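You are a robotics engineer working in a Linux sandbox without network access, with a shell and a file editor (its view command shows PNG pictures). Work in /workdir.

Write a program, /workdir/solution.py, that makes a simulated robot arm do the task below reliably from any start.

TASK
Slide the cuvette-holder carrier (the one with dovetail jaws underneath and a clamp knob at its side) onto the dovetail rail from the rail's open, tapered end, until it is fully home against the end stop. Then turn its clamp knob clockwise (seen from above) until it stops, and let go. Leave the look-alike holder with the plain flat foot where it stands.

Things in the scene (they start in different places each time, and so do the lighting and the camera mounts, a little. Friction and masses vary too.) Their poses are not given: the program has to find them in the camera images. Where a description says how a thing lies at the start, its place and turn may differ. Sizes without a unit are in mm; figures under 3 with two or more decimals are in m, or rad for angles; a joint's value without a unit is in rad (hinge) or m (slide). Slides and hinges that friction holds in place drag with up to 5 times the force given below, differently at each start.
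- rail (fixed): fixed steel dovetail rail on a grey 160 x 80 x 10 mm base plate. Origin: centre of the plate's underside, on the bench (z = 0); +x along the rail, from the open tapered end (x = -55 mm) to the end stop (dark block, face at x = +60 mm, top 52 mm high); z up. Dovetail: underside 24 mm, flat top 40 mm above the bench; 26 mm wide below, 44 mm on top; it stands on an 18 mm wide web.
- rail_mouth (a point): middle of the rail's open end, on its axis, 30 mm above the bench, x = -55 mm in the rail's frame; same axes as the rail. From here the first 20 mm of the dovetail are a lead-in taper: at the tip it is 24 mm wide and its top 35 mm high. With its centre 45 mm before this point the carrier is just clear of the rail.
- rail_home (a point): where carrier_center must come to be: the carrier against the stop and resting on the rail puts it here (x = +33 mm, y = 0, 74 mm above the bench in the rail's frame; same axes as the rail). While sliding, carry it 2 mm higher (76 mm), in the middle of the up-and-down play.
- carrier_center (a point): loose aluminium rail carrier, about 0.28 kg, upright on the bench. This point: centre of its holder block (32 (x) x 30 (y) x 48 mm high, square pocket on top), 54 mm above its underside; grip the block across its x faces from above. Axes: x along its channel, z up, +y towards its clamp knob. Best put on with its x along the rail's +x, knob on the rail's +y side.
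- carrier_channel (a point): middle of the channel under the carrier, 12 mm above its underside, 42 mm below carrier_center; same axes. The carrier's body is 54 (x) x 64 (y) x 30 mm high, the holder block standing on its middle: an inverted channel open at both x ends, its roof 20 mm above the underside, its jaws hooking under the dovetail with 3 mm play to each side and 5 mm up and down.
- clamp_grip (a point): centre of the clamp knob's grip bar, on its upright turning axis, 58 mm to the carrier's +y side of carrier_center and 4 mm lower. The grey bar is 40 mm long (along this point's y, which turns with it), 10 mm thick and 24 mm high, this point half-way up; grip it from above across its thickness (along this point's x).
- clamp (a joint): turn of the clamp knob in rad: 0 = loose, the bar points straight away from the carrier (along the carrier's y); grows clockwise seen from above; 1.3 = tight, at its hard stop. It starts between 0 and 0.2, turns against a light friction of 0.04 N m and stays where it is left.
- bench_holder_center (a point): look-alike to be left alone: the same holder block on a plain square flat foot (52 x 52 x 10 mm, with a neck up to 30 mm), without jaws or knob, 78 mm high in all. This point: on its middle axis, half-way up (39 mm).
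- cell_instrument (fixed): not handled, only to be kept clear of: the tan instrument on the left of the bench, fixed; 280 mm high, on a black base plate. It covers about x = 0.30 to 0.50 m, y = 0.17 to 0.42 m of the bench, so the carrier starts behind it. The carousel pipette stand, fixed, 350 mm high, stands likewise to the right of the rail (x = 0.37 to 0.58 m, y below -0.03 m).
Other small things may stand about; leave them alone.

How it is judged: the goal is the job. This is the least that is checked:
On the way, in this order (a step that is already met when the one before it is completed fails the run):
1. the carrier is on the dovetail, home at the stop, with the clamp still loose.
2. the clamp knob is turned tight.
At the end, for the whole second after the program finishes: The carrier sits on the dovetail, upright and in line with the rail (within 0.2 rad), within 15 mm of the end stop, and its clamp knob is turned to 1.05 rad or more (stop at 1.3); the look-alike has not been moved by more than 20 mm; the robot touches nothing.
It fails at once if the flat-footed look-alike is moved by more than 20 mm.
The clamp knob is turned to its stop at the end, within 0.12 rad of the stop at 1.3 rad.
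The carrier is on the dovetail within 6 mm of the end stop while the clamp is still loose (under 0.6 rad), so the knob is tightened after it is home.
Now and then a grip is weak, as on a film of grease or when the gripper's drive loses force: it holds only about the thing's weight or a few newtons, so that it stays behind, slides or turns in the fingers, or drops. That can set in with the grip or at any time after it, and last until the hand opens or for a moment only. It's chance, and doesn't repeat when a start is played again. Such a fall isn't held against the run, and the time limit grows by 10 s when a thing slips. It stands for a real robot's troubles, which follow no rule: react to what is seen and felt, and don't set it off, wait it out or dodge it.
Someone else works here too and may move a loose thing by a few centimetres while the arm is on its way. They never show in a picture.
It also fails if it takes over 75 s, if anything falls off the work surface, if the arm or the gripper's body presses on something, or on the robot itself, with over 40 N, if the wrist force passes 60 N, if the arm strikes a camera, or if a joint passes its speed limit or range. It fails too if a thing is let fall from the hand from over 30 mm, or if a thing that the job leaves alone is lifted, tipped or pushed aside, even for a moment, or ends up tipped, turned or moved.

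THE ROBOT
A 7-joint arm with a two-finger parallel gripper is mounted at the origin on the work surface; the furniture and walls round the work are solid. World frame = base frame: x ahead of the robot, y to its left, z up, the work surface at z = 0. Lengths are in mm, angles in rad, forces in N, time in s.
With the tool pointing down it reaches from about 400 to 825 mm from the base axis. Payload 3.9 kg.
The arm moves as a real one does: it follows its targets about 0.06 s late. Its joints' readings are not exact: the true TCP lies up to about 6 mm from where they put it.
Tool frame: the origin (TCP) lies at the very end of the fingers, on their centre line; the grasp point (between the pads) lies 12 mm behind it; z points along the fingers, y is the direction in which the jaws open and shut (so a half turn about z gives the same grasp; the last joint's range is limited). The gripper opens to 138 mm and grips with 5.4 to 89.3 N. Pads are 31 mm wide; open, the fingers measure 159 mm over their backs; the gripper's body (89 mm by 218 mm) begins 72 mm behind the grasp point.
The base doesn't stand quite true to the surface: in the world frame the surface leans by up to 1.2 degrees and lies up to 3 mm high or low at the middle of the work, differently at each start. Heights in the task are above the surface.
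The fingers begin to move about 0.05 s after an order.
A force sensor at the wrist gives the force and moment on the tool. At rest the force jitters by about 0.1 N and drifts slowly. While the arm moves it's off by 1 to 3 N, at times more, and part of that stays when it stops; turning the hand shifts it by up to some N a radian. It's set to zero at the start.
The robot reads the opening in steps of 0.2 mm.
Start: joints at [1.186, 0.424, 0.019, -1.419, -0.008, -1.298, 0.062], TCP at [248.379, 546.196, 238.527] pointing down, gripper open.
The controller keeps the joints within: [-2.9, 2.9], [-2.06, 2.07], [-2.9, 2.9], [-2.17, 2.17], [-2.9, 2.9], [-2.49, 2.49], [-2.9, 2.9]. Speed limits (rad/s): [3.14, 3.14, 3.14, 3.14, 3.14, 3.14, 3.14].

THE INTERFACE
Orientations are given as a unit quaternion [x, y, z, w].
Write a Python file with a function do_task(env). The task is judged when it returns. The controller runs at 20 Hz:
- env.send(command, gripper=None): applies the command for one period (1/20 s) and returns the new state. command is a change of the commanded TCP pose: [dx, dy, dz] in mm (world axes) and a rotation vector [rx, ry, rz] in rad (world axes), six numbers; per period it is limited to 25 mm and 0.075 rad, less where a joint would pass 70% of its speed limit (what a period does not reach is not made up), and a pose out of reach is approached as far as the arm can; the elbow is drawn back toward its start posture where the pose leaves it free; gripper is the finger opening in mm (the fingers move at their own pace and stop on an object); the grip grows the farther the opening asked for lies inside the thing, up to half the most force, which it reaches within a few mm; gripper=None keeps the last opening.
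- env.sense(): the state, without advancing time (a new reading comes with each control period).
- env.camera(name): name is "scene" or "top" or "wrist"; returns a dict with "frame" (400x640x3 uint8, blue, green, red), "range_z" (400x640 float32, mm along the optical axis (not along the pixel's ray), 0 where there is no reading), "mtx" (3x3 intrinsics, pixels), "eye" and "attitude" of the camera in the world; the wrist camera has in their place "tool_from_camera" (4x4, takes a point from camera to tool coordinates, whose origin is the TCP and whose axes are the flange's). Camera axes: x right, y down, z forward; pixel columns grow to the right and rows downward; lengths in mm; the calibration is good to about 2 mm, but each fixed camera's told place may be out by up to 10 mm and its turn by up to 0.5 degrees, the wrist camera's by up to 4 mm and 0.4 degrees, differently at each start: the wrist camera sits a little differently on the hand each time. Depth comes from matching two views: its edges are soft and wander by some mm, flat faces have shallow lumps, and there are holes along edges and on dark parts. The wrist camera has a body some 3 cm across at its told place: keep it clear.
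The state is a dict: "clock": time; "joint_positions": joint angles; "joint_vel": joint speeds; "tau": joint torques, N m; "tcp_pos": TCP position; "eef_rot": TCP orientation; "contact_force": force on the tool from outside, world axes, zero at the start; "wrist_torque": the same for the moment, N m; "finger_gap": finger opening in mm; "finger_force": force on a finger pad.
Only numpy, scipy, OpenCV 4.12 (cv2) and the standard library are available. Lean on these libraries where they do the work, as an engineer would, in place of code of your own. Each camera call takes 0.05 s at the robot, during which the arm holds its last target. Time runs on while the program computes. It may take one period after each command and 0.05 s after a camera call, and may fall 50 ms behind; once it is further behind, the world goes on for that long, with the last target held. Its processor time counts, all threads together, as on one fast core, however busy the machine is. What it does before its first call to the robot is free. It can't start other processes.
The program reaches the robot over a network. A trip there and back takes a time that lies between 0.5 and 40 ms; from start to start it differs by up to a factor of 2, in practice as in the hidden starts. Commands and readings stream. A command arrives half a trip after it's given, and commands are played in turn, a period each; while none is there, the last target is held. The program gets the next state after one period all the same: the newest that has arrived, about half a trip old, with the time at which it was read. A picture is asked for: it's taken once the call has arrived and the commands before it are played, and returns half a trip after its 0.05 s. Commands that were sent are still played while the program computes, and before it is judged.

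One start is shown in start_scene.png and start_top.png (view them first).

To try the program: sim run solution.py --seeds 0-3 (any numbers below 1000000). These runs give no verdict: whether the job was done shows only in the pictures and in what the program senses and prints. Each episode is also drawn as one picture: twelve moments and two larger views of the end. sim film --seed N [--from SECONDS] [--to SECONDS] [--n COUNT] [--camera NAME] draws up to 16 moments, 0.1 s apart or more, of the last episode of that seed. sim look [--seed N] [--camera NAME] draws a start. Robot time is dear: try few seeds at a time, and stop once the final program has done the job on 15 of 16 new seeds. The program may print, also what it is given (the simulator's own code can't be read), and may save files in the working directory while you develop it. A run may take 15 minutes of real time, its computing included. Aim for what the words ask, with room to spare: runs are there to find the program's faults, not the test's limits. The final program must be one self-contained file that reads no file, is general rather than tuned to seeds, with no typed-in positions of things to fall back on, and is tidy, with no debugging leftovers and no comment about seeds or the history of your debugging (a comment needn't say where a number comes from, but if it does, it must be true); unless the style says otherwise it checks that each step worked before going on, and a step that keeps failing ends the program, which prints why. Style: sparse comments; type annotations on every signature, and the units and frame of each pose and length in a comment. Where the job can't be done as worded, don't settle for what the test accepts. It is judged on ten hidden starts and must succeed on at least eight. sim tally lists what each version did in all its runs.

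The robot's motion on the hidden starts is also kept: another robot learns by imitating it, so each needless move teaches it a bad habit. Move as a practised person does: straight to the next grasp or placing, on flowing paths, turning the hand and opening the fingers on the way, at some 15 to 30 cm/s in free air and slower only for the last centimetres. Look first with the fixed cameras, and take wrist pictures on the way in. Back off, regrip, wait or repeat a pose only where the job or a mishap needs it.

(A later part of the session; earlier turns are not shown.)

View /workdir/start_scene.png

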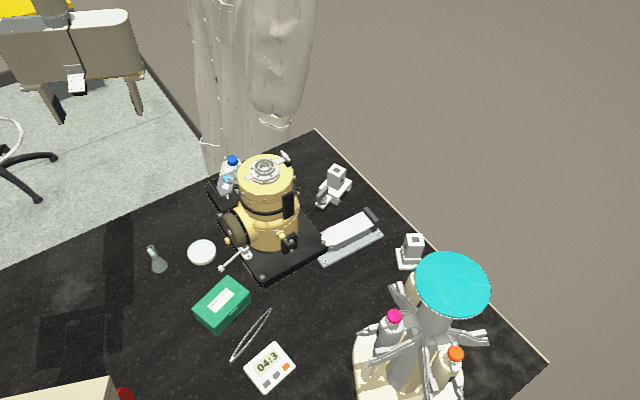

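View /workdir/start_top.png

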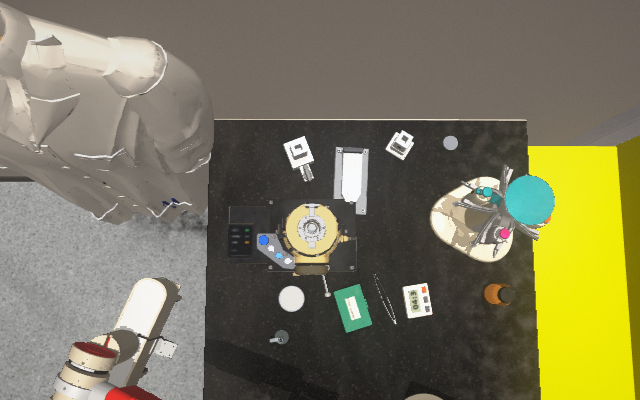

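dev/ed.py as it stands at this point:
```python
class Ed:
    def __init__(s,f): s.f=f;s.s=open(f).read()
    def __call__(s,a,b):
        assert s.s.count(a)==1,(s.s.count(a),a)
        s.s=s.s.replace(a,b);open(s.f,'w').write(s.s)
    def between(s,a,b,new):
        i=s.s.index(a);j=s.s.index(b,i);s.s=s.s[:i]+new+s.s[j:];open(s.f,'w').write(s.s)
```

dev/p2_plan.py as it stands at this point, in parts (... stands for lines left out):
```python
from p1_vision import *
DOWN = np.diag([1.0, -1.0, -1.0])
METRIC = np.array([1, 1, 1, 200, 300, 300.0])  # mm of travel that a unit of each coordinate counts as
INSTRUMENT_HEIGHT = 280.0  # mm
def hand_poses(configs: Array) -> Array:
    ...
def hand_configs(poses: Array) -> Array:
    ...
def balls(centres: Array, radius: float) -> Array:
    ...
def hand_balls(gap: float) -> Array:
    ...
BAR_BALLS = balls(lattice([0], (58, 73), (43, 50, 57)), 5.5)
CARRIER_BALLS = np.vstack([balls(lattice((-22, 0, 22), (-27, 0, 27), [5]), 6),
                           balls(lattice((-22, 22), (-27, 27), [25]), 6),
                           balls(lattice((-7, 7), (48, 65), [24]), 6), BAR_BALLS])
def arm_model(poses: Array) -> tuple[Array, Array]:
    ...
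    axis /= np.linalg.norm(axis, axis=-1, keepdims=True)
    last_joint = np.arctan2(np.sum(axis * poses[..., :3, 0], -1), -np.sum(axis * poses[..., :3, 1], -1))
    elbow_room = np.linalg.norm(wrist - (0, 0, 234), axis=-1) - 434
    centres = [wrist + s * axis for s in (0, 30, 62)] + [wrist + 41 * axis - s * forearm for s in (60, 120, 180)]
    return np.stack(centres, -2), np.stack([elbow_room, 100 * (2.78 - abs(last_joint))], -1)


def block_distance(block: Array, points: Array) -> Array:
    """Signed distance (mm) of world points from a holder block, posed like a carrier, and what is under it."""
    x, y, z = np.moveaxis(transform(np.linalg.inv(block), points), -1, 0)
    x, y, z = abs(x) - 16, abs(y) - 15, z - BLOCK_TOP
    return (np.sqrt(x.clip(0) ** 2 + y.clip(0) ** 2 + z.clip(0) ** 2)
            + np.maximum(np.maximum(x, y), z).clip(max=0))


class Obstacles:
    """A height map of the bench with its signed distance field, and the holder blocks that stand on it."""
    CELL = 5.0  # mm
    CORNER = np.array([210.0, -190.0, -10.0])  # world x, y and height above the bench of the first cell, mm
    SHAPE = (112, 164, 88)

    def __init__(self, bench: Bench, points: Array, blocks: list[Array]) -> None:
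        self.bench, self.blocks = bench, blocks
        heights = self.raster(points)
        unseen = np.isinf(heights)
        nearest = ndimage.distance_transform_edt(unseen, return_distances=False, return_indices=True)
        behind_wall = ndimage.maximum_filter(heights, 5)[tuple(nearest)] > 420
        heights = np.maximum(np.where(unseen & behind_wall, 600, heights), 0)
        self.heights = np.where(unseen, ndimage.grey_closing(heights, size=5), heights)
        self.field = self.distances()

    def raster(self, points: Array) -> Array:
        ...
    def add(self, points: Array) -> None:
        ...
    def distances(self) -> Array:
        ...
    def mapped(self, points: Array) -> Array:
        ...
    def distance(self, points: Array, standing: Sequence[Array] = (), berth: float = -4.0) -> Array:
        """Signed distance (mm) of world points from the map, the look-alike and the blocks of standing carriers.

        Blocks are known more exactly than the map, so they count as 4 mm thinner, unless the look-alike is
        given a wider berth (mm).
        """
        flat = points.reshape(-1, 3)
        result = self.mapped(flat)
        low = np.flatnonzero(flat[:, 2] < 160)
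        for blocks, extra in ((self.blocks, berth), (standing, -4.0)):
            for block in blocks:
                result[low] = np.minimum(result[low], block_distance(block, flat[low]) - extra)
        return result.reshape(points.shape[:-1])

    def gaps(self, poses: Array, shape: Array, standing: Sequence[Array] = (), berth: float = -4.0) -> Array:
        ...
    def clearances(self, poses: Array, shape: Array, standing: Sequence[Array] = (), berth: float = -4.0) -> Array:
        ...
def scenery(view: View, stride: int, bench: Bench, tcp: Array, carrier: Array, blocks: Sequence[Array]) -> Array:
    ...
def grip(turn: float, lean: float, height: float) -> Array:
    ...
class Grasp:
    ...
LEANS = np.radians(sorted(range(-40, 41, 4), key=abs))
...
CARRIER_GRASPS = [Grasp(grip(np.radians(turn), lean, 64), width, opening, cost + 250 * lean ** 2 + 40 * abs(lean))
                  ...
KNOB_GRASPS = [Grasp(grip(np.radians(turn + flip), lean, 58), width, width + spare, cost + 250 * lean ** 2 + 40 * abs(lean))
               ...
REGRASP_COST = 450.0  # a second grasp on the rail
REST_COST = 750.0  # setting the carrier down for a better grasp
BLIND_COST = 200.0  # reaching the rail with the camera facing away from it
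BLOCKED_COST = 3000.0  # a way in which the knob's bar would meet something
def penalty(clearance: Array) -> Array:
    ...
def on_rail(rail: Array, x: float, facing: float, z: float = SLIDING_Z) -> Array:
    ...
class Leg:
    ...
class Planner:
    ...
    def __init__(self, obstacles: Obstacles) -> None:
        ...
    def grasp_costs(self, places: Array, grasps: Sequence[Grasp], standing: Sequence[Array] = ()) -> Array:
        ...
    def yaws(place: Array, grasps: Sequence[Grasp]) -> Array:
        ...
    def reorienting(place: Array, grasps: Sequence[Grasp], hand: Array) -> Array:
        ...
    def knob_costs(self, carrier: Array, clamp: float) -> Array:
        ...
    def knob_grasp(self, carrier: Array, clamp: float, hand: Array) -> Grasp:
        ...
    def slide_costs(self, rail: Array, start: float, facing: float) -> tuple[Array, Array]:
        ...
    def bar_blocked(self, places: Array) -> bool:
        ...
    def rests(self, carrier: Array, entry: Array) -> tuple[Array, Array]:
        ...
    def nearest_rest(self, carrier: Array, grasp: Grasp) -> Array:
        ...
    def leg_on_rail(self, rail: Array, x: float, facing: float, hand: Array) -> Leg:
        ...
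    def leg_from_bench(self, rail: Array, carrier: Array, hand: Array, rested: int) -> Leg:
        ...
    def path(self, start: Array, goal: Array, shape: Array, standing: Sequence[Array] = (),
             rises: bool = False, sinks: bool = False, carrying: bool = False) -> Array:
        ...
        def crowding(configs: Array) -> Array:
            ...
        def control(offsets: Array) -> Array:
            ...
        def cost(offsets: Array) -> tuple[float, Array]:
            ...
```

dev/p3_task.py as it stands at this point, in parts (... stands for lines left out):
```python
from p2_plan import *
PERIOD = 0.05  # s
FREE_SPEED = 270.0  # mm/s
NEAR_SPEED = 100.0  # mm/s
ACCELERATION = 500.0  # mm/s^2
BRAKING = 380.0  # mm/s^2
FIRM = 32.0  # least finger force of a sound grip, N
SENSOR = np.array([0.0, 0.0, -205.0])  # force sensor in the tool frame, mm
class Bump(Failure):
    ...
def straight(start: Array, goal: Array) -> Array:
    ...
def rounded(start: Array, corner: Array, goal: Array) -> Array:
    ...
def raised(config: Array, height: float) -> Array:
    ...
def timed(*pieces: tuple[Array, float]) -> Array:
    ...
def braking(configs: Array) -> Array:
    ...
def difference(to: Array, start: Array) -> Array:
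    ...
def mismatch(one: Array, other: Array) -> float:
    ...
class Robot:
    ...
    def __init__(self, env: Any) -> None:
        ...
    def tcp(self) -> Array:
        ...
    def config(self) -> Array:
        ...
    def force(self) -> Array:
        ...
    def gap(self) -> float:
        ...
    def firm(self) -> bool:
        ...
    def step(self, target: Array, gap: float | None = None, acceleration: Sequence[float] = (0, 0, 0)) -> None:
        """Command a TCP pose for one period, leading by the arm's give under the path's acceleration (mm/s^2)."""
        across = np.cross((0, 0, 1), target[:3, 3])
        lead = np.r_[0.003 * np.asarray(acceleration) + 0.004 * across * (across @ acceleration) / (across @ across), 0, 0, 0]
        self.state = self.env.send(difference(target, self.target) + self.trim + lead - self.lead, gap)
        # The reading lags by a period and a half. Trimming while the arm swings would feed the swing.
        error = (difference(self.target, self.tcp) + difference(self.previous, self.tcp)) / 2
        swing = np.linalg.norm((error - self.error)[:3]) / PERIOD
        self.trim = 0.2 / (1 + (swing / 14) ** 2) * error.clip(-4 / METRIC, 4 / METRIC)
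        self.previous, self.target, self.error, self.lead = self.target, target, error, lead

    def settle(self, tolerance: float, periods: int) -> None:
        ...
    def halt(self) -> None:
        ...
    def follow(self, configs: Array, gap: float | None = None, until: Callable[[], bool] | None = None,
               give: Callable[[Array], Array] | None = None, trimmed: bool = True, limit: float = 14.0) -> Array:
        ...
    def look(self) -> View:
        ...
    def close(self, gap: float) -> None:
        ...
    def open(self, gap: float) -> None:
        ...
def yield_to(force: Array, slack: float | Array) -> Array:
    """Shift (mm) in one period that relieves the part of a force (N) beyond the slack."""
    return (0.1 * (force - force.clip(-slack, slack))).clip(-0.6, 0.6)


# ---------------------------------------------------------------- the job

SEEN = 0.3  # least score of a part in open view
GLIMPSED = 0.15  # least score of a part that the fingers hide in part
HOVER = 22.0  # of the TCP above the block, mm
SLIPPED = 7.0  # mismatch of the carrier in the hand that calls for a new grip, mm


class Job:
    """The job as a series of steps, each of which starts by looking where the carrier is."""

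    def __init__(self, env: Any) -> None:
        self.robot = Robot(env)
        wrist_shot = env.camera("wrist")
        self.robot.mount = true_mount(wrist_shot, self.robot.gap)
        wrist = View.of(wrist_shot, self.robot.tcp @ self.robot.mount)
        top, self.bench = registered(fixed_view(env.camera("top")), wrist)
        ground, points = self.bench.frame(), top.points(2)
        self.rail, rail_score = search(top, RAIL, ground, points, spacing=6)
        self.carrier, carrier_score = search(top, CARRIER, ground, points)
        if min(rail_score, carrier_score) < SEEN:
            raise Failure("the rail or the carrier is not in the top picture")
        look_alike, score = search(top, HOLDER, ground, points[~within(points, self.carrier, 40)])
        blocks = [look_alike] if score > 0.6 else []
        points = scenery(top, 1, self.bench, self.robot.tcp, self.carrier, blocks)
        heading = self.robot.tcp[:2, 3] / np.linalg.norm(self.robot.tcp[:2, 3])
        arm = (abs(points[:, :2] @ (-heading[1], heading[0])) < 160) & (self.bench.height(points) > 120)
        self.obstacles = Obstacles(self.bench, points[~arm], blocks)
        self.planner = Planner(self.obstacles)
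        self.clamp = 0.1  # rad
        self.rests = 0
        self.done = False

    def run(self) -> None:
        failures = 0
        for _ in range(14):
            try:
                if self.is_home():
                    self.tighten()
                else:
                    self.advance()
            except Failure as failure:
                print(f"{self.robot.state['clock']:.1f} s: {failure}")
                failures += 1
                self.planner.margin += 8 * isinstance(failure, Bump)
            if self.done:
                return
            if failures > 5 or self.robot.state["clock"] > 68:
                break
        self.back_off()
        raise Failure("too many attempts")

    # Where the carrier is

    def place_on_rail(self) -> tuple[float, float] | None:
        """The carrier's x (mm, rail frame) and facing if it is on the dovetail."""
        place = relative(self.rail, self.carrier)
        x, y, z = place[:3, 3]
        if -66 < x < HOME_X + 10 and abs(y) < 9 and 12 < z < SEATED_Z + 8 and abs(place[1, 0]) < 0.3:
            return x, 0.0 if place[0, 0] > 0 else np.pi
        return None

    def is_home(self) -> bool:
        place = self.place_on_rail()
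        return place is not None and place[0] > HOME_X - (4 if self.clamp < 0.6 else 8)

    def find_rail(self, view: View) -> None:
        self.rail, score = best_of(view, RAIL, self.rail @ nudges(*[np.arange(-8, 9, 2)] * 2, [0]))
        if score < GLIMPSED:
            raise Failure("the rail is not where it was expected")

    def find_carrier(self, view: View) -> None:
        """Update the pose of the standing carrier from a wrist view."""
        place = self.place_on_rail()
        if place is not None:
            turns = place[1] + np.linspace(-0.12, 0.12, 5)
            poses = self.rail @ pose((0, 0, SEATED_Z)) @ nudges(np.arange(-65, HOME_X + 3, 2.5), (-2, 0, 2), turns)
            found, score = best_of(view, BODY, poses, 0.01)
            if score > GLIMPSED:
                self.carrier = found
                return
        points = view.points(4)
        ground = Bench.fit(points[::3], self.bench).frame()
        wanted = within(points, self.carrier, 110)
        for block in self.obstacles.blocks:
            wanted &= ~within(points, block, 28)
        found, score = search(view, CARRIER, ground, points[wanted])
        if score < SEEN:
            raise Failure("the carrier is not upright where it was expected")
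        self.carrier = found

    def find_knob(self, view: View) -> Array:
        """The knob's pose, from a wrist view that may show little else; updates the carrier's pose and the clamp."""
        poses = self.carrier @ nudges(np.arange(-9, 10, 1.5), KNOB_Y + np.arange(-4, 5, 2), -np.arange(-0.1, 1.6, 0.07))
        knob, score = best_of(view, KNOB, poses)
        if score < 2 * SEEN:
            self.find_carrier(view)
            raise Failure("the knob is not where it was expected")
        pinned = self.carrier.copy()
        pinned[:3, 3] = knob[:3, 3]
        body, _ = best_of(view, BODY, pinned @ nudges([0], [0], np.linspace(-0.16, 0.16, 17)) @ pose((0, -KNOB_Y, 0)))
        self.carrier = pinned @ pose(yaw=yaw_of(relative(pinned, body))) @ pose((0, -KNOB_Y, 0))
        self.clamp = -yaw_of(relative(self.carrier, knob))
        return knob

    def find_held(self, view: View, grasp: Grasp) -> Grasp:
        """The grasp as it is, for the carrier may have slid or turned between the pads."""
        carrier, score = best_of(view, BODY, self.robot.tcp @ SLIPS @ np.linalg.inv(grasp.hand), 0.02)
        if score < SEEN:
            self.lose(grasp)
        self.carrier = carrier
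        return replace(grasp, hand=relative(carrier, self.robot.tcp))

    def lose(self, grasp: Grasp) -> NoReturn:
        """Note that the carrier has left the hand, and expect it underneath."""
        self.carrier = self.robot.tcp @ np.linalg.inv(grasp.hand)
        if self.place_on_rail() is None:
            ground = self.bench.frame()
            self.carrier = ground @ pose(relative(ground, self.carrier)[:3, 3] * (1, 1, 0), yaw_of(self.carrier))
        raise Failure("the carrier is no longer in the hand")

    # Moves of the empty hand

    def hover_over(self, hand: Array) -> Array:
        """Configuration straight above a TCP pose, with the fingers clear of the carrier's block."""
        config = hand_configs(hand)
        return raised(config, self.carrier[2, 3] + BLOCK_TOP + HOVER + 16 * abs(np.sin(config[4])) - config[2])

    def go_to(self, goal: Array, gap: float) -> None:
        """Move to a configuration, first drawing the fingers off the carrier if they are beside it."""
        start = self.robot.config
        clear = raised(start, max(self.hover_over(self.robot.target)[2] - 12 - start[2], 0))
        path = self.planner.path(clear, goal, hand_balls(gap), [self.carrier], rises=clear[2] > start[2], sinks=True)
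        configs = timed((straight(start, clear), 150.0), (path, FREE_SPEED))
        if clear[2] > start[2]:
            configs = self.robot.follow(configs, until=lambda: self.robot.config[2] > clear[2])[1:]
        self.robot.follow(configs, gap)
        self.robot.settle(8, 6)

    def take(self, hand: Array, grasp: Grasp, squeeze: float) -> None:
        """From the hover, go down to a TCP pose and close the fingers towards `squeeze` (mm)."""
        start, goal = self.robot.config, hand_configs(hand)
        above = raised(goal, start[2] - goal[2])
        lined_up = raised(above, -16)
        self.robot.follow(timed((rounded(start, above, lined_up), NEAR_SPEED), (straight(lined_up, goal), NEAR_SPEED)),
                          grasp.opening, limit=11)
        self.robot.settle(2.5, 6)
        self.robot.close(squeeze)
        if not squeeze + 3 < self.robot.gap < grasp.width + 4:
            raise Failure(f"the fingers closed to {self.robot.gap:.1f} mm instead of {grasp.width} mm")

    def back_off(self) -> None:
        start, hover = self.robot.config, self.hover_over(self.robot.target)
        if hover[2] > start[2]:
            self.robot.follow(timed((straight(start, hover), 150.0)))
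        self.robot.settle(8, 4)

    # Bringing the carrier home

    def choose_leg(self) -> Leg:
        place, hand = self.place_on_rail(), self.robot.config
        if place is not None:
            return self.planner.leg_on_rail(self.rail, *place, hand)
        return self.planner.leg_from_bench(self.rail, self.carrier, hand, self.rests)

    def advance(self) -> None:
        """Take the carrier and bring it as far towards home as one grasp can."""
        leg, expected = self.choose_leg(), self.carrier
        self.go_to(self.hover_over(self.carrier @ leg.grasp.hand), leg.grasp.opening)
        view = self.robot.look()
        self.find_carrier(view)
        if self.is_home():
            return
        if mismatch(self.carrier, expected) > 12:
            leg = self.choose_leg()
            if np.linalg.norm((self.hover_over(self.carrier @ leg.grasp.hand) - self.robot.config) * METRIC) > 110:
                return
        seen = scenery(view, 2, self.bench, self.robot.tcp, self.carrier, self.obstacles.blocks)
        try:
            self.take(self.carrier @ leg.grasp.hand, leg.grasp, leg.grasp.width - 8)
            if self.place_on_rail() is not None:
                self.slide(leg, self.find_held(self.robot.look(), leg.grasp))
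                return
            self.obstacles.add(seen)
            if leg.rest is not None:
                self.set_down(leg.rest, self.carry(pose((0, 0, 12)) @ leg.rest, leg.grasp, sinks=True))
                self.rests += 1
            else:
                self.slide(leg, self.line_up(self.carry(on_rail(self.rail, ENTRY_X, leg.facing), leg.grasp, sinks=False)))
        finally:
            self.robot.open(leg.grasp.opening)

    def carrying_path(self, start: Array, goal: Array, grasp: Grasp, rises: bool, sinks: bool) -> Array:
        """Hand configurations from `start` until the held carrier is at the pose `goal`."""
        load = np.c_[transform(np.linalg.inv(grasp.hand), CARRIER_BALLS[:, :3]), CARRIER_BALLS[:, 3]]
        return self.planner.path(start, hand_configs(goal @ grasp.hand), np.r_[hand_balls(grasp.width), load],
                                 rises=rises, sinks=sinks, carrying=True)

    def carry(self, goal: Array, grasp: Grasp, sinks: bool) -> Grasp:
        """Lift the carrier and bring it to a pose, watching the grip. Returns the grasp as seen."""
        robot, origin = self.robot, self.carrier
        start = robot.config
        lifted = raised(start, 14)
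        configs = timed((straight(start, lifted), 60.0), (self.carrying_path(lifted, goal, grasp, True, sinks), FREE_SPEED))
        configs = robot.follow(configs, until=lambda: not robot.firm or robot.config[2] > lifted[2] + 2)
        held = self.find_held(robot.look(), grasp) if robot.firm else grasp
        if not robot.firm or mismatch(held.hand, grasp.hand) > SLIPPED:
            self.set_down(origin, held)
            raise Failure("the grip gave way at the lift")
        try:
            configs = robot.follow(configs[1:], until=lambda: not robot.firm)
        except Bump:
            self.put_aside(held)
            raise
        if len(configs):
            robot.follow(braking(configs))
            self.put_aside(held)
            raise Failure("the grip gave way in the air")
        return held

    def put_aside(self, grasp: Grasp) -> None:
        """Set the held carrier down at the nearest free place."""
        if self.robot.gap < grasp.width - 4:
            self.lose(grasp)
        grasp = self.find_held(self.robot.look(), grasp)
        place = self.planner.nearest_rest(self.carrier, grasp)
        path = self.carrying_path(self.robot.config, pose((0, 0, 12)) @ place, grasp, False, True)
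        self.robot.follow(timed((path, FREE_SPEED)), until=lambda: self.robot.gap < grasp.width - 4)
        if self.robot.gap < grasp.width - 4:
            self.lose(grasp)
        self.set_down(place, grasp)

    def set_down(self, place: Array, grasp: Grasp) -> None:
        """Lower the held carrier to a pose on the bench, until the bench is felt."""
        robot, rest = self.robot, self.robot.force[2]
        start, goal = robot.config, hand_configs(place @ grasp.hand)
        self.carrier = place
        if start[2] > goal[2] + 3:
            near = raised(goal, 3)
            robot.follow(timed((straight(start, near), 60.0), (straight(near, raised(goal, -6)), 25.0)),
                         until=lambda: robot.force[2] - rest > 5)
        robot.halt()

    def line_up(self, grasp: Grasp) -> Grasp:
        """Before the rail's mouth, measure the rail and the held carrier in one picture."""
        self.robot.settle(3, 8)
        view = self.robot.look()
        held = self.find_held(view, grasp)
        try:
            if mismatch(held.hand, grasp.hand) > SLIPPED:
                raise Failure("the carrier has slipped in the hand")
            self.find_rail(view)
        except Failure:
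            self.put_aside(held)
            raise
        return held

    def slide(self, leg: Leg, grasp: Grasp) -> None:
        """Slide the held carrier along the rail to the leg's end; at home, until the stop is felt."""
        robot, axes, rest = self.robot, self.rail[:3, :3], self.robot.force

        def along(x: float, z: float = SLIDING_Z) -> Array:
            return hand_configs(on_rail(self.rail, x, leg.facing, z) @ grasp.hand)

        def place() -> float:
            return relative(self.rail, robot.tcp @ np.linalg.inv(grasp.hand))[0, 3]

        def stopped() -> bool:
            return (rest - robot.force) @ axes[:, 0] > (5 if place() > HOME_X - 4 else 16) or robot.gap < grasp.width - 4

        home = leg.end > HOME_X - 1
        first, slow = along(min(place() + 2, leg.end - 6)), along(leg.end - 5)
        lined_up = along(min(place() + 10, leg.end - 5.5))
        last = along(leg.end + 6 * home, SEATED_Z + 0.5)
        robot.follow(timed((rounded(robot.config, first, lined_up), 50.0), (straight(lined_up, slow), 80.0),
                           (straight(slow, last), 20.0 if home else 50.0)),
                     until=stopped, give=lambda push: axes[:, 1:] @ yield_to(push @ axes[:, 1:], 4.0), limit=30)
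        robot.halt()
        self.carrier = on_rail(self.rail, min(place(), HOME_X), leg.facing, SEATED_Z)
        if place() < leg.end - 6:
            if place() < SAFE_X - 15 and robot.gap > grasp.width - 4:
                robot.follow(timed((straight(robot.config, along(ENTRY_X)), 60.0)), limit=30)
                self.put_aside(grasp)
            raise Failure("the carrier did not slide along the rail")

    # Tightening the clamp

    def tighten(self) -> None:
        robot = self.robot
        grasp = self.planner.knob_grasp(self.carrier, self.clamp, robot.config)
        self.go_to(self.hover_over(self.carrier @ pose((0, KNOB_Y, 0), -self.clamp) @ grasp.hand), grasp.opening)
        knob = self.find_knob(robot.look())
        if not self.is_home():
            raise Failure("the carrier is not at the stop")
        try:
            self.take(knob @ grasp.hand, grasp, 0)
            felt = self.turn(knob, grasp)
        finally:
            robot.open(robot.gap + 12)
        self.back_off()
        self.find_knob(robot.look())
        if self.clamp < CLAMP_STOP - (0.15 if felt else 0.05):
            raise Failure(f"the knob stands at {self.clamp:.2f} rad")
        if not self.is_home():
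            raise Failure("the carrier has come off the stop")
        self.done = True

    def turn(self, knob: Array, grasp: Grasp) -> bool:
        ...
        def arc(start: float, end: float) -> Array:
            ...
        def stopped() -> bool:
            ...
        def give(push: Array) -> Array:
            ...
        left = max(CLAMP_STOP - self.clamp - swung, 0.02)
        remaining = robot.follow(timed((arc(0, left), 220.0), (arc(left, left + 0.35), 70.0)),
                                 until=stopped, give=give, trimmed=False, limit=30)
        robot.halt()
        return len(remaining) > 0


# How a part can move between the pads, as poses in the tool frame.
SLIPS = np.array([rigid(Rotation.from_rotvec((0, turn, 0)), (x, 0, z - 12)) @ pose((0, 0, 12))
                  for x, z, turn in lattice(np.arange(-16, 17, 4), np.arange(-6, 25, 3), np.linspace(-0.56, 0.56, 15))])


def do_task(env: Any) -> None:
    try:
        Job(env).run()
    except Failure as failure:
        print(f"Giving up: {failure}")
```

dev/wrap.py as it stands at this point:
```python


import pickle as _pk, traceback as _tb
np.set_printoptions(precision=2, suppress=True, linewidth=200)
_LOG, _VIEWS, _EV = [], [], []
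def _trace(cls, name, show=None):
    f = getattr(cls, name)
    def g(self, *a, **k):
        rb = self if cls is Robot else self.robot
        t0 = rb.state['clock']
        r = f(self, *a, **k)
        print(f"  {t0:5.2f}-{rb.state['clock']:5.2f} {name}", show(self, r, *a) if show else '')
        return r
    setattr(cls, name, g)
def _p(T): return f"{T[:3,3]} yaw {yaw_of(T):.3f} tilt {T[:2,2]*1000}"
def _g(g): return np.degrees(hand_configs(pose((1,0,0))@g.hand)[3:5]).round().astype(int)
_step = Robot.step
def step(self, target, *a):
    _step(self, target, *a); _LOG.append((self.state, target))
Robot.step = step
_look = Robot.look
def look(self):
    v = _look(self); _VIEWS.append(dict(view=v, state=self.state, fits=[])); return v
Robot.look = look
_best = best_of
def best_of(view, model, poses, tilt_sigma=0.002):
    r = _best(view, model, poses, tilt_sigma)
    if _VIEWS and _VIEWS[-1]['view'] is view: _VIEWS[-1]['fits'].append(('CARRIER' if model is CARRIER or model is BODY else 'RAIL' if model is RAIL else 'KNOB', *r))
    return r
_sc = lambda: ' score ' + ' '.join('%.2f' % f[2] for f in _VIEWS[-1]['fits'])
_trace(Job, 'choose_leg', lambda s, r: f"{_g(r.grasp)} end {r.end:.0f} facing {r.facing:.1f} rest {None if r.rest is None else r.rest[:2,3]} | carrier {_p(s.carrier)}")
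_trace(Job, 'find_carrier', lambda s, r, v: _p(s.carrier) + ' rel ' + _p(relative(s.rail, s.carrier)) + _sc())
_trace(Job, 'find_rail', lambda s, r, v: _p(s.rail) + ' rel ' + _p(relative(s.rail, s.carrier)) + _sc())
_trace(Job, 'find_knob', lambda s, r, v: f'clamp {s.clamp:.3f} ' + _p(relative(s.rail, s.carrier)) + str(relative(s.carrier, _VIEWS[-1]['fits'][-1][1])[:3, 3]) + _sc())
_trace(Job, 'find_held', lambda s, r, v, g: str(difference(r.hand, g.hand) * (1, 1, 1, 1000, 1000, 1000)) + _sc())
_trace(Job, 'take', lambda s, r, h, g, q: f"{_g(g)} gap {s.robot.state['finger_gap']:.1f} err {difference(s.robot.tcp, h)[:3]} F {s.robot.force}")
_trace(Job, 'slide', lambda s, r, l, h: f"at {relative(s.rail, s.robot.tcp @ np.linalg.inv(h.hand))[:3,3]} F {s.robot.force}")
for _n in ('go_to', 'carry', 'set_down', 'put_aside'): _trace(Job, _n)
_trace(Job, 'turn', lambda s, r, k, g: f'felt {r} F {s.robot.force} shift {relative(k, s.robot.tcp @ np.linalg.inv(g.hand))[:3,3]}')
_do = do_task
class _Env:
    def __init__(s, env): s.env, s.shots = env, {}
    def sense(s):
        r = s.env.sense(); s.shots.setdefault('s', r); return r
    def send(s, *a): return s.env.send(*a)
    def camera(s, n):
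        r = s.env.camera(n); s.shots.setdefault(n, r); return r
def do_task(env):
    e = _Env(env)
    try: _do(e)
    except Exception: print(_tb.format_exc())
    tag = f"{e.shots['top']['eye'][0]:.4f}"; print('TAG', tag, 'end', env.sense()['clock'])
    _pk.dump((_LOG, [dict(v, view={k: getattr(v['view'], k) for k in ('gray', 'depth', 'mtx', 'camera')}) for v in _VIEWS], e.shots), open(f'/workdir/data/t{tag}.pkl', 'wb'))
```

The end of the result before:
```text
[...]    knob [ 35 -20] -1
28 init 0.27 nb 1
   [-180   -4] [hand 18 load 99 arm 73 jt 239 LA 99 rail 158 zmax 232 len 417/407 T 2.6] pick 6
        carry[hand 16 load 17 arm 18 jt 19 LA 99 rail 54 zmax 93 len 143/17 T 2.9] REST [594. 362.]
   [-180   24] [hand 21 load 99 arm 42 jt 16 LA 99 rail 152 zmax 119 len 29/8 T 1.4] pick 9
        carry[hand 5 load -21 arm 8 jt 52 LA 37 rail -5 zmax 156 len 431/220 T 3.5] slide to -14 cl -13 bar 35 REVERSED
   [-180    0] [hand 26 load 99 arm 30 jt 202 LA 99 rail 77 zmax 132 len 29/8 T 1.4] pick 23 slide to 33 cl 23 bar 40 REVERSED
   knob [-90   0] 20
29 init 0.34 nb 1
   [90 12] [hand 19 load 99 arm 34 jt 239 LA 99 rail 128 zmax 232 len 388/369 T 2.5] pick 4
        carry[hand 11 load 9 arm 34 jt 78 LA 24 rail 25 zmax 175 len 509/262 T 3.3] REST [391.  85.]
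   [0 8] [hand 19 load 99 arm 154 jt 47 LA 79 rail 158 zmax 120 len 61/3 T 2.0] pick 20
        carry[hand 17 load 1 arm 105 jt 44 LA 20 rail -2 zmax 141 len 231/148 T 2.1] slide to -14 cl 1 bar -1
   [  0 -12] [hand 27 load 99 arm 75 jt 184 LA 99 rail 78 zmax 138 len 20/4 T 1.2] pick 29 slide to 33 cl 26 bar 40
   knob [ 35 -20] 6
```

```bash
cd /workdir/dev; python - <<'E'
from ed import Ed
r=Ed('p2_plan.py')
r.between('def block_distance','class Obstacles','''def block_distance(block: Array, points: Array, size: Sequence[float] = (16, 15, BLOCK_TOP)) -> Array:
    """Signed distance (mm) of world points from a block (half length, half width, height) and what is under it."""
    x, y, z = np.moveaxis(transform(np.linalg.inv(block), points), -1, 0)
    x, y, z = abs(x) - size[0], abs(y) - size[1], z - size[2]
    return (np.sqrt(x.clip(0) ** 2 + y.clip(0) ** 2 + z.clip(0) ** 2)
            + np.maximum(np.maximum(x, y), z).clip(max=0))


''')
r('''and the holder blocks that stand on it."""''','''and the rail and holder blocks on it."""''')
r('''points: Array, blocks: list[Array]) -> None:
        self.bench, self.blocks = bench, blocks''','''points: Array, rail: Array, blocks: list[Array]) -> None:
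        self.bench, self.dovetail, self.blocks = bench, rail @ pose((12, 0, 0)), blocks''')
r.between('        """Signed distance (mm) of world points from the map, the look','        return result.reshape','''        """Signed distance (mm) of world points from all obstacles and from the blocks of standing carriers.

        Blocks are known more exactly than the map, so they count as 4 mm thinner, unless the look-alike and the
        rail are given a wider berth (mm).
        """
        flat = points.reshape(-1, 3)
        result = self.mapped(flat)
        low = flat[:, 2] < 160
        near = flat[low]
        result[low] = np.min([result[low], block_distance(self.dovetail, near, (60, 22, 40)) - berth + 2,
                              *(block_distance(block, near) - berth for block in self.blocks),
                              *(block_distance(block, near) + 4 for block in standing)], axis=0)
''')
r=Ed('p3_task.py')
r('''error.clip(-4 / METRIC, 4 / METRIC)''','''error.clip(-7 / METRIC, 7 / METRIC)''')
r('''Obstacles(self.bench, points[~arm], blocks)''','''Obstacles(self.bench, points[~arm], self.rail, blocks)''')
r.between('# How a part can move','def do_task','')
r('''

class Job:''','''# How a part can move between the pads, as poses in the tool frame.
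SLIPS = np.array([rigid(Rotation.from_rotvec((0, turn, 0)), (x, 0, z - 12)) @ pose((0, 0, 12))
                  for x, z, turn in lattice(np.arange(-16, 17, 4), np.arange(-6, 25, 3), np.linspace(-0.56, 0.56, 15))])


class Job:''')
r.between('        self.rests = 0','    # Where the carrier is','''        self.leg: Leg | None = None  # under way while the carrier is in the hand
        self.held = CARRIER_GRASPS[0]  # the leg's grasp as last seen
        self.rests = self.failures = 0
        self.lost = self.done = False

    def run(self) -> None:
        while not self.done:
            try:
                if self.leg is not None:
                    self.recover()
                elif self.lost:
                    self.look_around()
                elif self.is_home():
                    self.tighten()
                elif self.pick():
                    self.deliver()
            except Failure as failure:
                print(f"{self.robot.state['clock']:.1f} s: {failure}")
                self.failures += 1
                self.planner.margin += 6 * isinstance(failure, Bump)
            if not self.done and (self.failures > 6 or self.robot.state["clock"] > 70):
                raise Failure("too many attempts")

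''')
r.between('    def find_rail','    def find_carrier','''    def spot_rail(self, view: View) -> None:
        """Update the rail's pose if a wrist view shows enough of it."""
        rail, score = best_of(view, RAIL, self.rail @ nudges(*[np.arange(-8, 9, 2)] * 2, [0]))
        if score > SEEN:
            self.rail = rail

''')
r('''    def find_carrier(self, view: View) -> None:
        """Update the pose of the standing carrier from a wrist view."""''','''    def find_carrier(self, view: View, radius: float = 110.0) -> None:
        """Update the pose of the standing carrier from a wrist view, within a radius (mm) of where it was."""
        self.lost = False''')
r('within(points, self.carrier, 110)','within(points, self.carrier, radius)')
r('''        if score < SEEN:
            raise Failure("the carrier is not upright where''','''        if score < SEEN:
            self.lost = True
            raise Failure("the carrier is not upright where''')
r.between('    def find_held','    # Moves of the empty','''    def find_held(self, view: View) -> bool:
        """Measure the grasp, for the carrier may have slid or turned between the pads. Returns whether it is sound."""
        carrier, score = best_of(view, BODY, self.robot.tcp @ SLIPS @ np.linalg.inv(self.leg.grasp.hand), 0.02)
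        if score < GLIMPSED or self.dropped():
            self.lose()
        self.carrier = carrier
        self.held = replace(self.held, hand=relative(carrier, self.robot.tcp))
        return self.robot.firm and mismatch(self.held.hand, self.leg.grasp.hand) < SLIPPED

    def dropped(self) -> bool:
        return self.robot.gap < self.held.width - 4

    def lose(self) -> NoReturn:
        """Note that the carrier has left the hand, and expect it underneath."""
        self.carrier = self.robot.tcp @ np.linalg.inv(self.held.hand)
        if self.place_on_rail() is None:
            ground = self.bench.frame()
            self.carrier = ground @ pose(relative(ground, self.carrier)[:3, 3] * (1, 1, 0), yaw_of(self.carrier))
        self.release()
        raise Failure("the carrier is no longer in the hand")

    def look_around(self) -> None:
        """Search for a lost carrier from higher up."""
        above = np.r_[self.carrier[:2, 3], self.carrier[2, 3] + 190 + 20 * self.failures, self.robot.config[3], 0, 0]
        self.go_to(above, 100)
        self.find_carrier(self.robot.look(), 260)

''')
r.between('    def advance','    # Tightening the clamp','''    def pick(self) -> bool:
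        """Take the carrier, unless a closer look calls for another plan."""
        leg, expected = self.choose_leg(), self.carrier
        self.go_to(self.hover_over(self.carrier @ leg.grasp.hand), leg.grasp.opening)
        view = self.robot.look()
        self.find_carrier(view)
        if self.is_home():
            return False
        if mismatch(self.carrier, expected) > 12:
            leg = self.choose_leg()
            if np.linalg.norm((self.hover_over(self.carrier @ leg.grasp.hand) - self.robot.config) * METRIC) > 110:
                return False
        seen = scenery(view, 2, self.bench, self.robot.tcp, self.carrier, self.obstacles.blocks)
        self.take(self.carrier @ leg.grasp.hand, leg.grasp, leg.grasp.width - 8)
        self.leg, self.held = leg, leg.grasp
        if self.place_on_rail() is None:
            self.obstacles.add(seen)
            self.spot_rail(view)
        return True

    def deliver(self) -> None:
        """Bring the held carrier as far towards home as its grasp can."""
        if self.leg.rest is not None:
            self.carry(pose((0, 0, 12)) @ self.leg.rest)
            self.set_down(self.leg.rest)
            self.rests += 1
            return
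        if self.place_on_rail() is None:
            self.carry(on_rail(self.rail, ENTRY_X, self.leg.facing))
            self.robot.settle(3, 24)
        view = self.robot.look()
        if not self.find_held(view):
            raise Failure("the carrier has slipped in the hand")
        if self.place_on_rail() is None:
            self.spot_rail(view)
        self.slide()
        self.release()

    def recover(self) -> None:
        """After a mishap with the carrier in the hand: go on if the grasp is sound, else let go at a safe place."""
        sound, place = self.find_held(self.robot.look()), self.place_on_rail()
        if place is not None and (place[0] > SAFE_X - 15 or not sound):
            self.release()
            return
        if place is not None:
            entry = hand_configs(on_rail(self.rail, ENTRY_X, place[1]) @ self.held.hand)
            self.robot.follow(timed((straight(self.robot.config, entry), 60.0)), limit=30)
            self.carrier = on_rail(self.rail, ENTRY_X, place[1])
        if sound and self.failures < 3:
            self.deliver()
            return
        rest = self.planner.nearest_rest(self.carrier, self.held)
        self.robot.follow(timed((self.carrying_path(self.robot.config, pose((0, 0, 12)) @ rest, sinks=True), FREE_SPEED)),
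                          until=self.dropped)
        self.set_down(rest)

    def release(self) -> None:
        self.robot.open(self.held.opening)
        self.leg = None

    def carrying_path(self, start: Array, goal: Array, rises: bool = False, sinks: bool = False) -> Array:
        """Hand configurations from `start` until the held carrier is at the pose `goal`."""
        load = np.c_[transform(np.linalg.inv(self.held.hand), CARRIER_BALLS[:, :3]), CARRIER_BALLS[:, 3]]
        return self.planner.path(start, hand_configs(goal @ self.held.hand), np.r_[hand_balls(self.held.width), load],
                                 rises=rises, sinks=sinks, carrying=True)

    def carry(self, goal: Array) -> None:
        """Bring the held carrier to a pose, watching the grip. Off the bench, a picture checks that it came along."""
        robot, origin = self.robot, self.carrier
        standing = self.bench.height(origin[:3, 3]) < 8
        start = robot.config
        lifted = raised(start, 14 * standing)
        path = self.carrying_path(lifted, goal, rises=standing, sinks=self.leg.rest is not None)
        configs = timed((straight(start, lifted), 60.0), (path, FREE_SPEED))
        if standing:
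            configs = robot.follow(configs, until=lambda: not robot.firm or robot.config[2] > lifted[2] + 2)[1:]
            if not (robot.firm and self.find_held(robot.look())):
                self.set_down(origin)
                raise Failure("the grip gave way at the lift")
        configs = robot.follow(configs, until=lambda: not robot.firm)
        if len(configs):
            robot.follow(braking(configs))
            raise Failure("the grip gave way in the air")

    def set_down(self, place: Array) -> None:
        """Lower the held carrier to a pose on the bench until the bench is felt, and let go."""
        if self.dropped():
            self.lose()
        robot, rest = self.robot, self.robot.force[2]
        start, goal = robot.config, hand_configs(place @ self.held.hand)
        self.carrier = place
        if start[2] > goal[2] + 3:
            near = raised(goal, 3)
            robot.follow(timed((straight(start, near), 60.0), (straight(near, raised(goal, -9)), 25.0)),
                         until=lambda: robot.force[2] - rest > 5)
        robot.halt()
        self.release()

    def slide(self) -> None:
        """Slide the held carrier along the rail to the leg's end; at home, until the stop is felt."""
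        robot, leg, axes, rest = self.robot, self.leg, self.rail[:3, :3], self.robot.force

        def along(x: float, z: float = SLIDING_Z) -> Array:
            return hand_configs(on_rail(self.rail, x, leg.facing, z) @ self.held.hand)

        def place() -> float:
            return relative(self.rail, robot.tcp @ np.linalg.inv(self.held.hand))[0, 3]

        def stopped() -> bool:
            return (rest - robot.force) @ axes[:, 0] > (5 if place() > HOME_X - 4 else 16) or self.dropped()

        home = leg.end > HOME_X - 1
        first, slow = along(min(place() + 2, leg.end - 6)), along(leg.end - 5)
        lined_up = along(min(place() + 10, leg.end - 5.5))
        last = along(leg.end + 6 * home, SEATED_Z + 0.5)
        robot.follow(timed((rounded(robot.config, first, lined_up), 50.0), (straight(lined_up, slow), 80.0),
                           (straight(slow, last), 20.0 if home else 50.0)),
                     until=stopped, give=lambda push: axes[:, 1:] @ yield_to(push @ axes[:, 1:], 4.0), limit=30)
        robot.halt()
        self.carrier = on_rail(self.rail, min(place(), HOME_X), leg.facing, SEATED_Z)
        if place() < leg.end - 6:
            raise Failure("the carrier did not slide along the rail")

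''')
r('''        self.robot.follow(timed((rounded(start, above, lined_up), NEAR_SPEED), (straight(lined_up, goal), NEAR_SPEED)),
                          grasp.opening, limit=11)
        self.robot.settle(2.5, 6)
        self.robot.close(squeeze)
        if not squeeze + 3 < self.robot.gap < grasp.width + 4:
            raise Failure(f"the fingers closed to {self.robot.gap:.1f} mm instead of {grasp.width} mm")
''','''        self.robot.follow(timed((rounded(start, above, lined_up), NEAR_SPEED), (straight(lined_up, goal), NEAR_SPEED)),
                          grasp.opening, limit=11)
        self.robot.settle(2.5, 12)
        self.robot.close(squeeze)
        gap = self.robot.gap
        if not squeeze + 3 < gap < grasp.width + 4:
            self.robot.open(grasp.opening)
            raise Failure(f"the fingers closed to {gap:.1f} mm instead of {grasp.width} mm")
''')
r('''        try:
            self.take(knob @ grasp.hand, grasp, 0)
            felt''','''        self.take(knob @ grasp.hand, grasp, 0)
        try:
            felt''')
r=Ed('wrap.py')
r("'find_rail'","'spot_rail'")
r("lambda s, r, v: _p(s.carrier) + ' rel '","lambda s, r, *v: _p(s.carrier) + ' rel '")
r("lambda s, r, v, g: str(difference(r.hand, g.hand)","lambda s, r, v: str(r) + str(difference(s.held.hand, s.leg.grasp.hand)")
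r("""lambda s, r, l, h: f"at {relative(s.rail, s.robot.tcp @ np.linalg.inv(h.hand))""","""lambda s, r: f"at {relative(s.rail, s.robot.tcp @ np.linalg.inv(s.held.hand))""")
r("'put_aside'","'recover', 'look_around'")
E
cd ..; export OMP_NUM_THREADS=1 OPENBLAS_NUM_THREADS=1; python dev/t8.py | grep -E "carry|init" | cut -c1-130
```

```text
 0 init 0.42 nb 1
        carry[hand 12 load 18 arm 99 jt 60 LA 99 rail 21 zmax 126 len 286/201 T 2.1] slide to 33 cl 6 bar 23
 1 init 0.29 nb 1
        carry[hand 19 load 16 arm 39 jt 231 LA 99 rail 63 zmax 82 len 54/34 T 1.5] REST [581. 251.]
        carry[hand 16 load 4 arm 99 jt 108 LA 27 rail 17 zmax 126 len 306/150 T 2.7] slide to -14 cl 13 bar -1
 2 init 0.30 nb 1
        carry[hand 14 load 21 arm 67 jt 21 LA 28 rail 24 zmax 221 len 482/313 T 3.4] slide to 33 cl 23 bar 17
 3 init 0.32 nb 1
        carry[hand 14 load 8 arm 45 jt 9 LA 40 rail 23 zmax 159 len 554/291 T 3.9] slide to 33 cl 8 bar 37 REVERSED
 4 init 0.26 nb 1
        carry[hand 4 load 9 arm 23 jt 140 LA 99 rail 67 zmax 96 len 147/87 T 2.5] REST [588. 322.]
        carry[hand 2 load -14 arm 8 jt 178 LA 15 rail -0 zmax 135 len 277/187 T 3.0] slide to -4 cl -6 bar 24 REVERSED
 5 init 0.25 nb 1
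        carry[hand 27 load 19 arm 91 jt 221 LA 57 rail 101 zmax 82 len 47/23 T 1.4] REST [581. 238.]
        carry[hand 19 load 17 arm 77 jt 71 LA 82 rail 22 zmax 122 len 298/209 T 3.0] slide to 33 cl 14 bar 34
 6 init 0.30 nb 1
        carry[hand 15 load 6 arm 47 jt 90 LA 20 rail 21 zmax 136 len 344/256 T 2.5] REST [399.  54.]
        carry[hand 19 load 9 arm 33 jt 35 LA 99 rail 20 zmax 101 len 152/93 T 1.8] slide to 33 cl 25 bar -0
 7 init 0.26 nb 1
        carry[hand 28 load 13 arm 75 jt 208 LA 58 rail 161 zmax 89 len 78/63 T 1.5] REST [571. 366.]
        carry[hand 11 load 16 arm 39 jt 14 LA 55 rail 19 zmax 236 len 541/301 T 3.3] slide to 33 cl 12 bar 40 REVERSED
 8 init 0.27 nb 1
        carry[hand 14 load 23 arm 95 jt 38 LA 50 rail 21 zmax 132 len 358/271 T 2.7] slide to 33 cl 14 bar 35
 9 init 0.32 nb 1
        carry[hand 14 load 16 arm 63 jt 100 LA 28 rail 20 zmax 127 len 367/259 T 2.4] REST [427.  72.]
        carry[hand 34 load 19 arm 74 jt 60 LA 99 rail 29 zmax 86 len 78/67 T 1.2] slide to 33 cl 15 bar 40 REVERSED
10 init 0.25 nb 1
        carry[hand 10 load 8 arm 75 jt 151 LA 24 rail 19 zmax 156 len 434/297 T 3.4] slide to -14 cl 15 bar 44 REVERSED
11 init 0.26 nb 1
        carry[hand 10 load 19 arm 93 jt 78 LA 47 rail 31 zmax 78 len 127/88 T 1.7] REST [623. 161.]
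        carry[hand 18 load 21 arm 79 jt 21 LA 99 rail 20 zmax 126 len 309/215 T 2.4] slide to 33 cl 18 bar 40 REVERSED
12 init 0.31 nb 1
        carry[hand 14 load 16 arm 87 jt 57 LA 26 rail 18 zmax 172 len 444/312 T 2.9] slide to 33 cl 4 bar 19
13 init 0.27 nb 1
        carry[hand 16 load 13 arm 75 jt 95 LA 27 rail 19 zmax 170 len 404/261 T 2.9] slide to 33 cl 8 bar 8
14 init 0.29 nb 1
        carry[hand 17 load 14 arm 68 jt 59 LA 60 rail 21 zmax 129 len 324/240 T 2.2] slide to 33 cl 20 bar 12
15 init 0.27 nb 1
        carry[hand 21 load 20 arm 37 jt 218 LA 44 rail 28 zmax 81 len 88/70 T 1.8] REST [590. 179.]
        carry[hand 19 load 3 arm 99 jt 34 LA 78 rail 14 zmax 145 len 308/169 T 3.4] slide to 33 cl 17 bar 2
16 init 0.33 nb 1
        carry[hand 26 load 10 arm 11 jt 36 LA 36 rail 34 zmax 128 len 217/157 T 2.1] REST [470.  85.]
        carry[hand 15 load 16 arm 94 jt 19 LA 85 rail 28 zmax 95 len 108/62 T 2.6] slide to 33 cl 4 bar 38 REVERSED
17 init 0.26 nb 1
        carry[hand 20 load 13 arm 134 jt 86 LA 99 rail 26 zmax 86 len 120/100 T 2.2] slide to -14 cl 6 bar 44
18 init 0.28 nb 1
        carry[hand 9 load -6 arm 24 jt 66 LA 49 rail 36 zmax 215 len 351/109 T 3.0] REST [600. 166.]
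        carry[hand 22 load 17 arm 60 jt 20 LA 99 rail 21 zmax 136 len 287/188 T 2.3] slide to 33 cl 21 bar 2
19 init 0.30 nb 1
        carry[hand 28 load 22 arm 86 jt 191 LA 99 rail 55 zmax 80 len 60/45 T 1.1] REST [599. 306.]
        carry[hand 12 load -1 arm 81 jt 17 LA 99 rail 6 zmax 155 len 398/214 T 2.9] slide to 33 cl 3 bar 41 REVERSED
20 init 0.26 nb 1
        carry[hand 9 load 4 arm 153 jt 14 LA 99 rail 13 zmax 259 len 435/137 T 3.9] slide to 33 cl 19 bar 43
21 init 0.24 nb 0
        carry[hand 10 load 0 arm 4 jt 53 LA 99 rail 42 zmax 251 len 573/280 T 4.0] REST [402.  43.]
        carry[hand 33 load 12 arm 93 jt 28 LA 99 rail 21 zmax 94 len 97/84 T 1.4] slide to 33 cl 11 bar 2
22 init 0.24 nb 0
        carry[hand 12 load 1 arm 62 jt 89 LA 99 rail 9 zmax 158 len 311/155 T 2.7] REST [403.  76.]
        carry[hand 18 load 12 arm 154 jt 19 LA 99 rail 23 zmax 103 len 97/61 T 3.5] slide to 33 cl 25 bar 17
23 init 0.24 nb 1
        carry[hand 9 load 5 arm 34 jt 183 LA 61 rail 11 zmax 175 len 375/189 T 2.8] slide to -14 cl 6 bar 1
24 init 0.35 nb 1
        carry[hand 16 load 17 arm 58 jt 32 LA 25 rail 18 zmax 160 len 480/264 T 3.0] REST [392.  88.]
        carry[hand 23 load -1 arm 10 jt 27 LA 61 rail 21 zmax 111 len 135/86 T 1.9] slide to 33 cl 2 bar 17 REVERSED
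25 init 0.26 nb 1
        carry[hand 10 load -2 arm 7 jt 25 LA 30 rail 22 zmax 215 len 423/206 T 3.4] slide to 33 cl 7 bar 42
26 init 0.26 nb 1
        carry[hand 19 load 10 arm 25 jt 29 LA 24 rail 21 zmax 135 len 356/269 T 2.8] slide to -4 cl 9 bar 41
27 init 0.29 nb 1
        carry[hand 9 load 5 arm 53 jt 20 LA 55 rail 14 zmax 230 len 499/237 T 3.2] slide to -14 cl 15 bar -3
28 init 0.29 nb 1
        carry[hand 16 load 17 arm 18 jt 19 LA 99 rail 54 zmax 93 len 143/17 T 2.9] REST [594. 362.]
        carry[hand 6 load -21 arm 10 jt 51 LA 39 rail -4 zmax 187 len 463/220 T 3.7] slide to -14 cl -13 bar 35 REVERSED
29 init 0.26 nb 1
        carry[hand 12 load 9 arm 39 jt 79 LA 30 rail 56 zmax 222 len 541/262 T 3.5] REST [391.  85.]
        carry[hand 12 load 0 arm 108 jt 43 LA 19 rail 4 zmax 134 len 227/148 T 2.1] slide to -14 cl 1 bar -1
```

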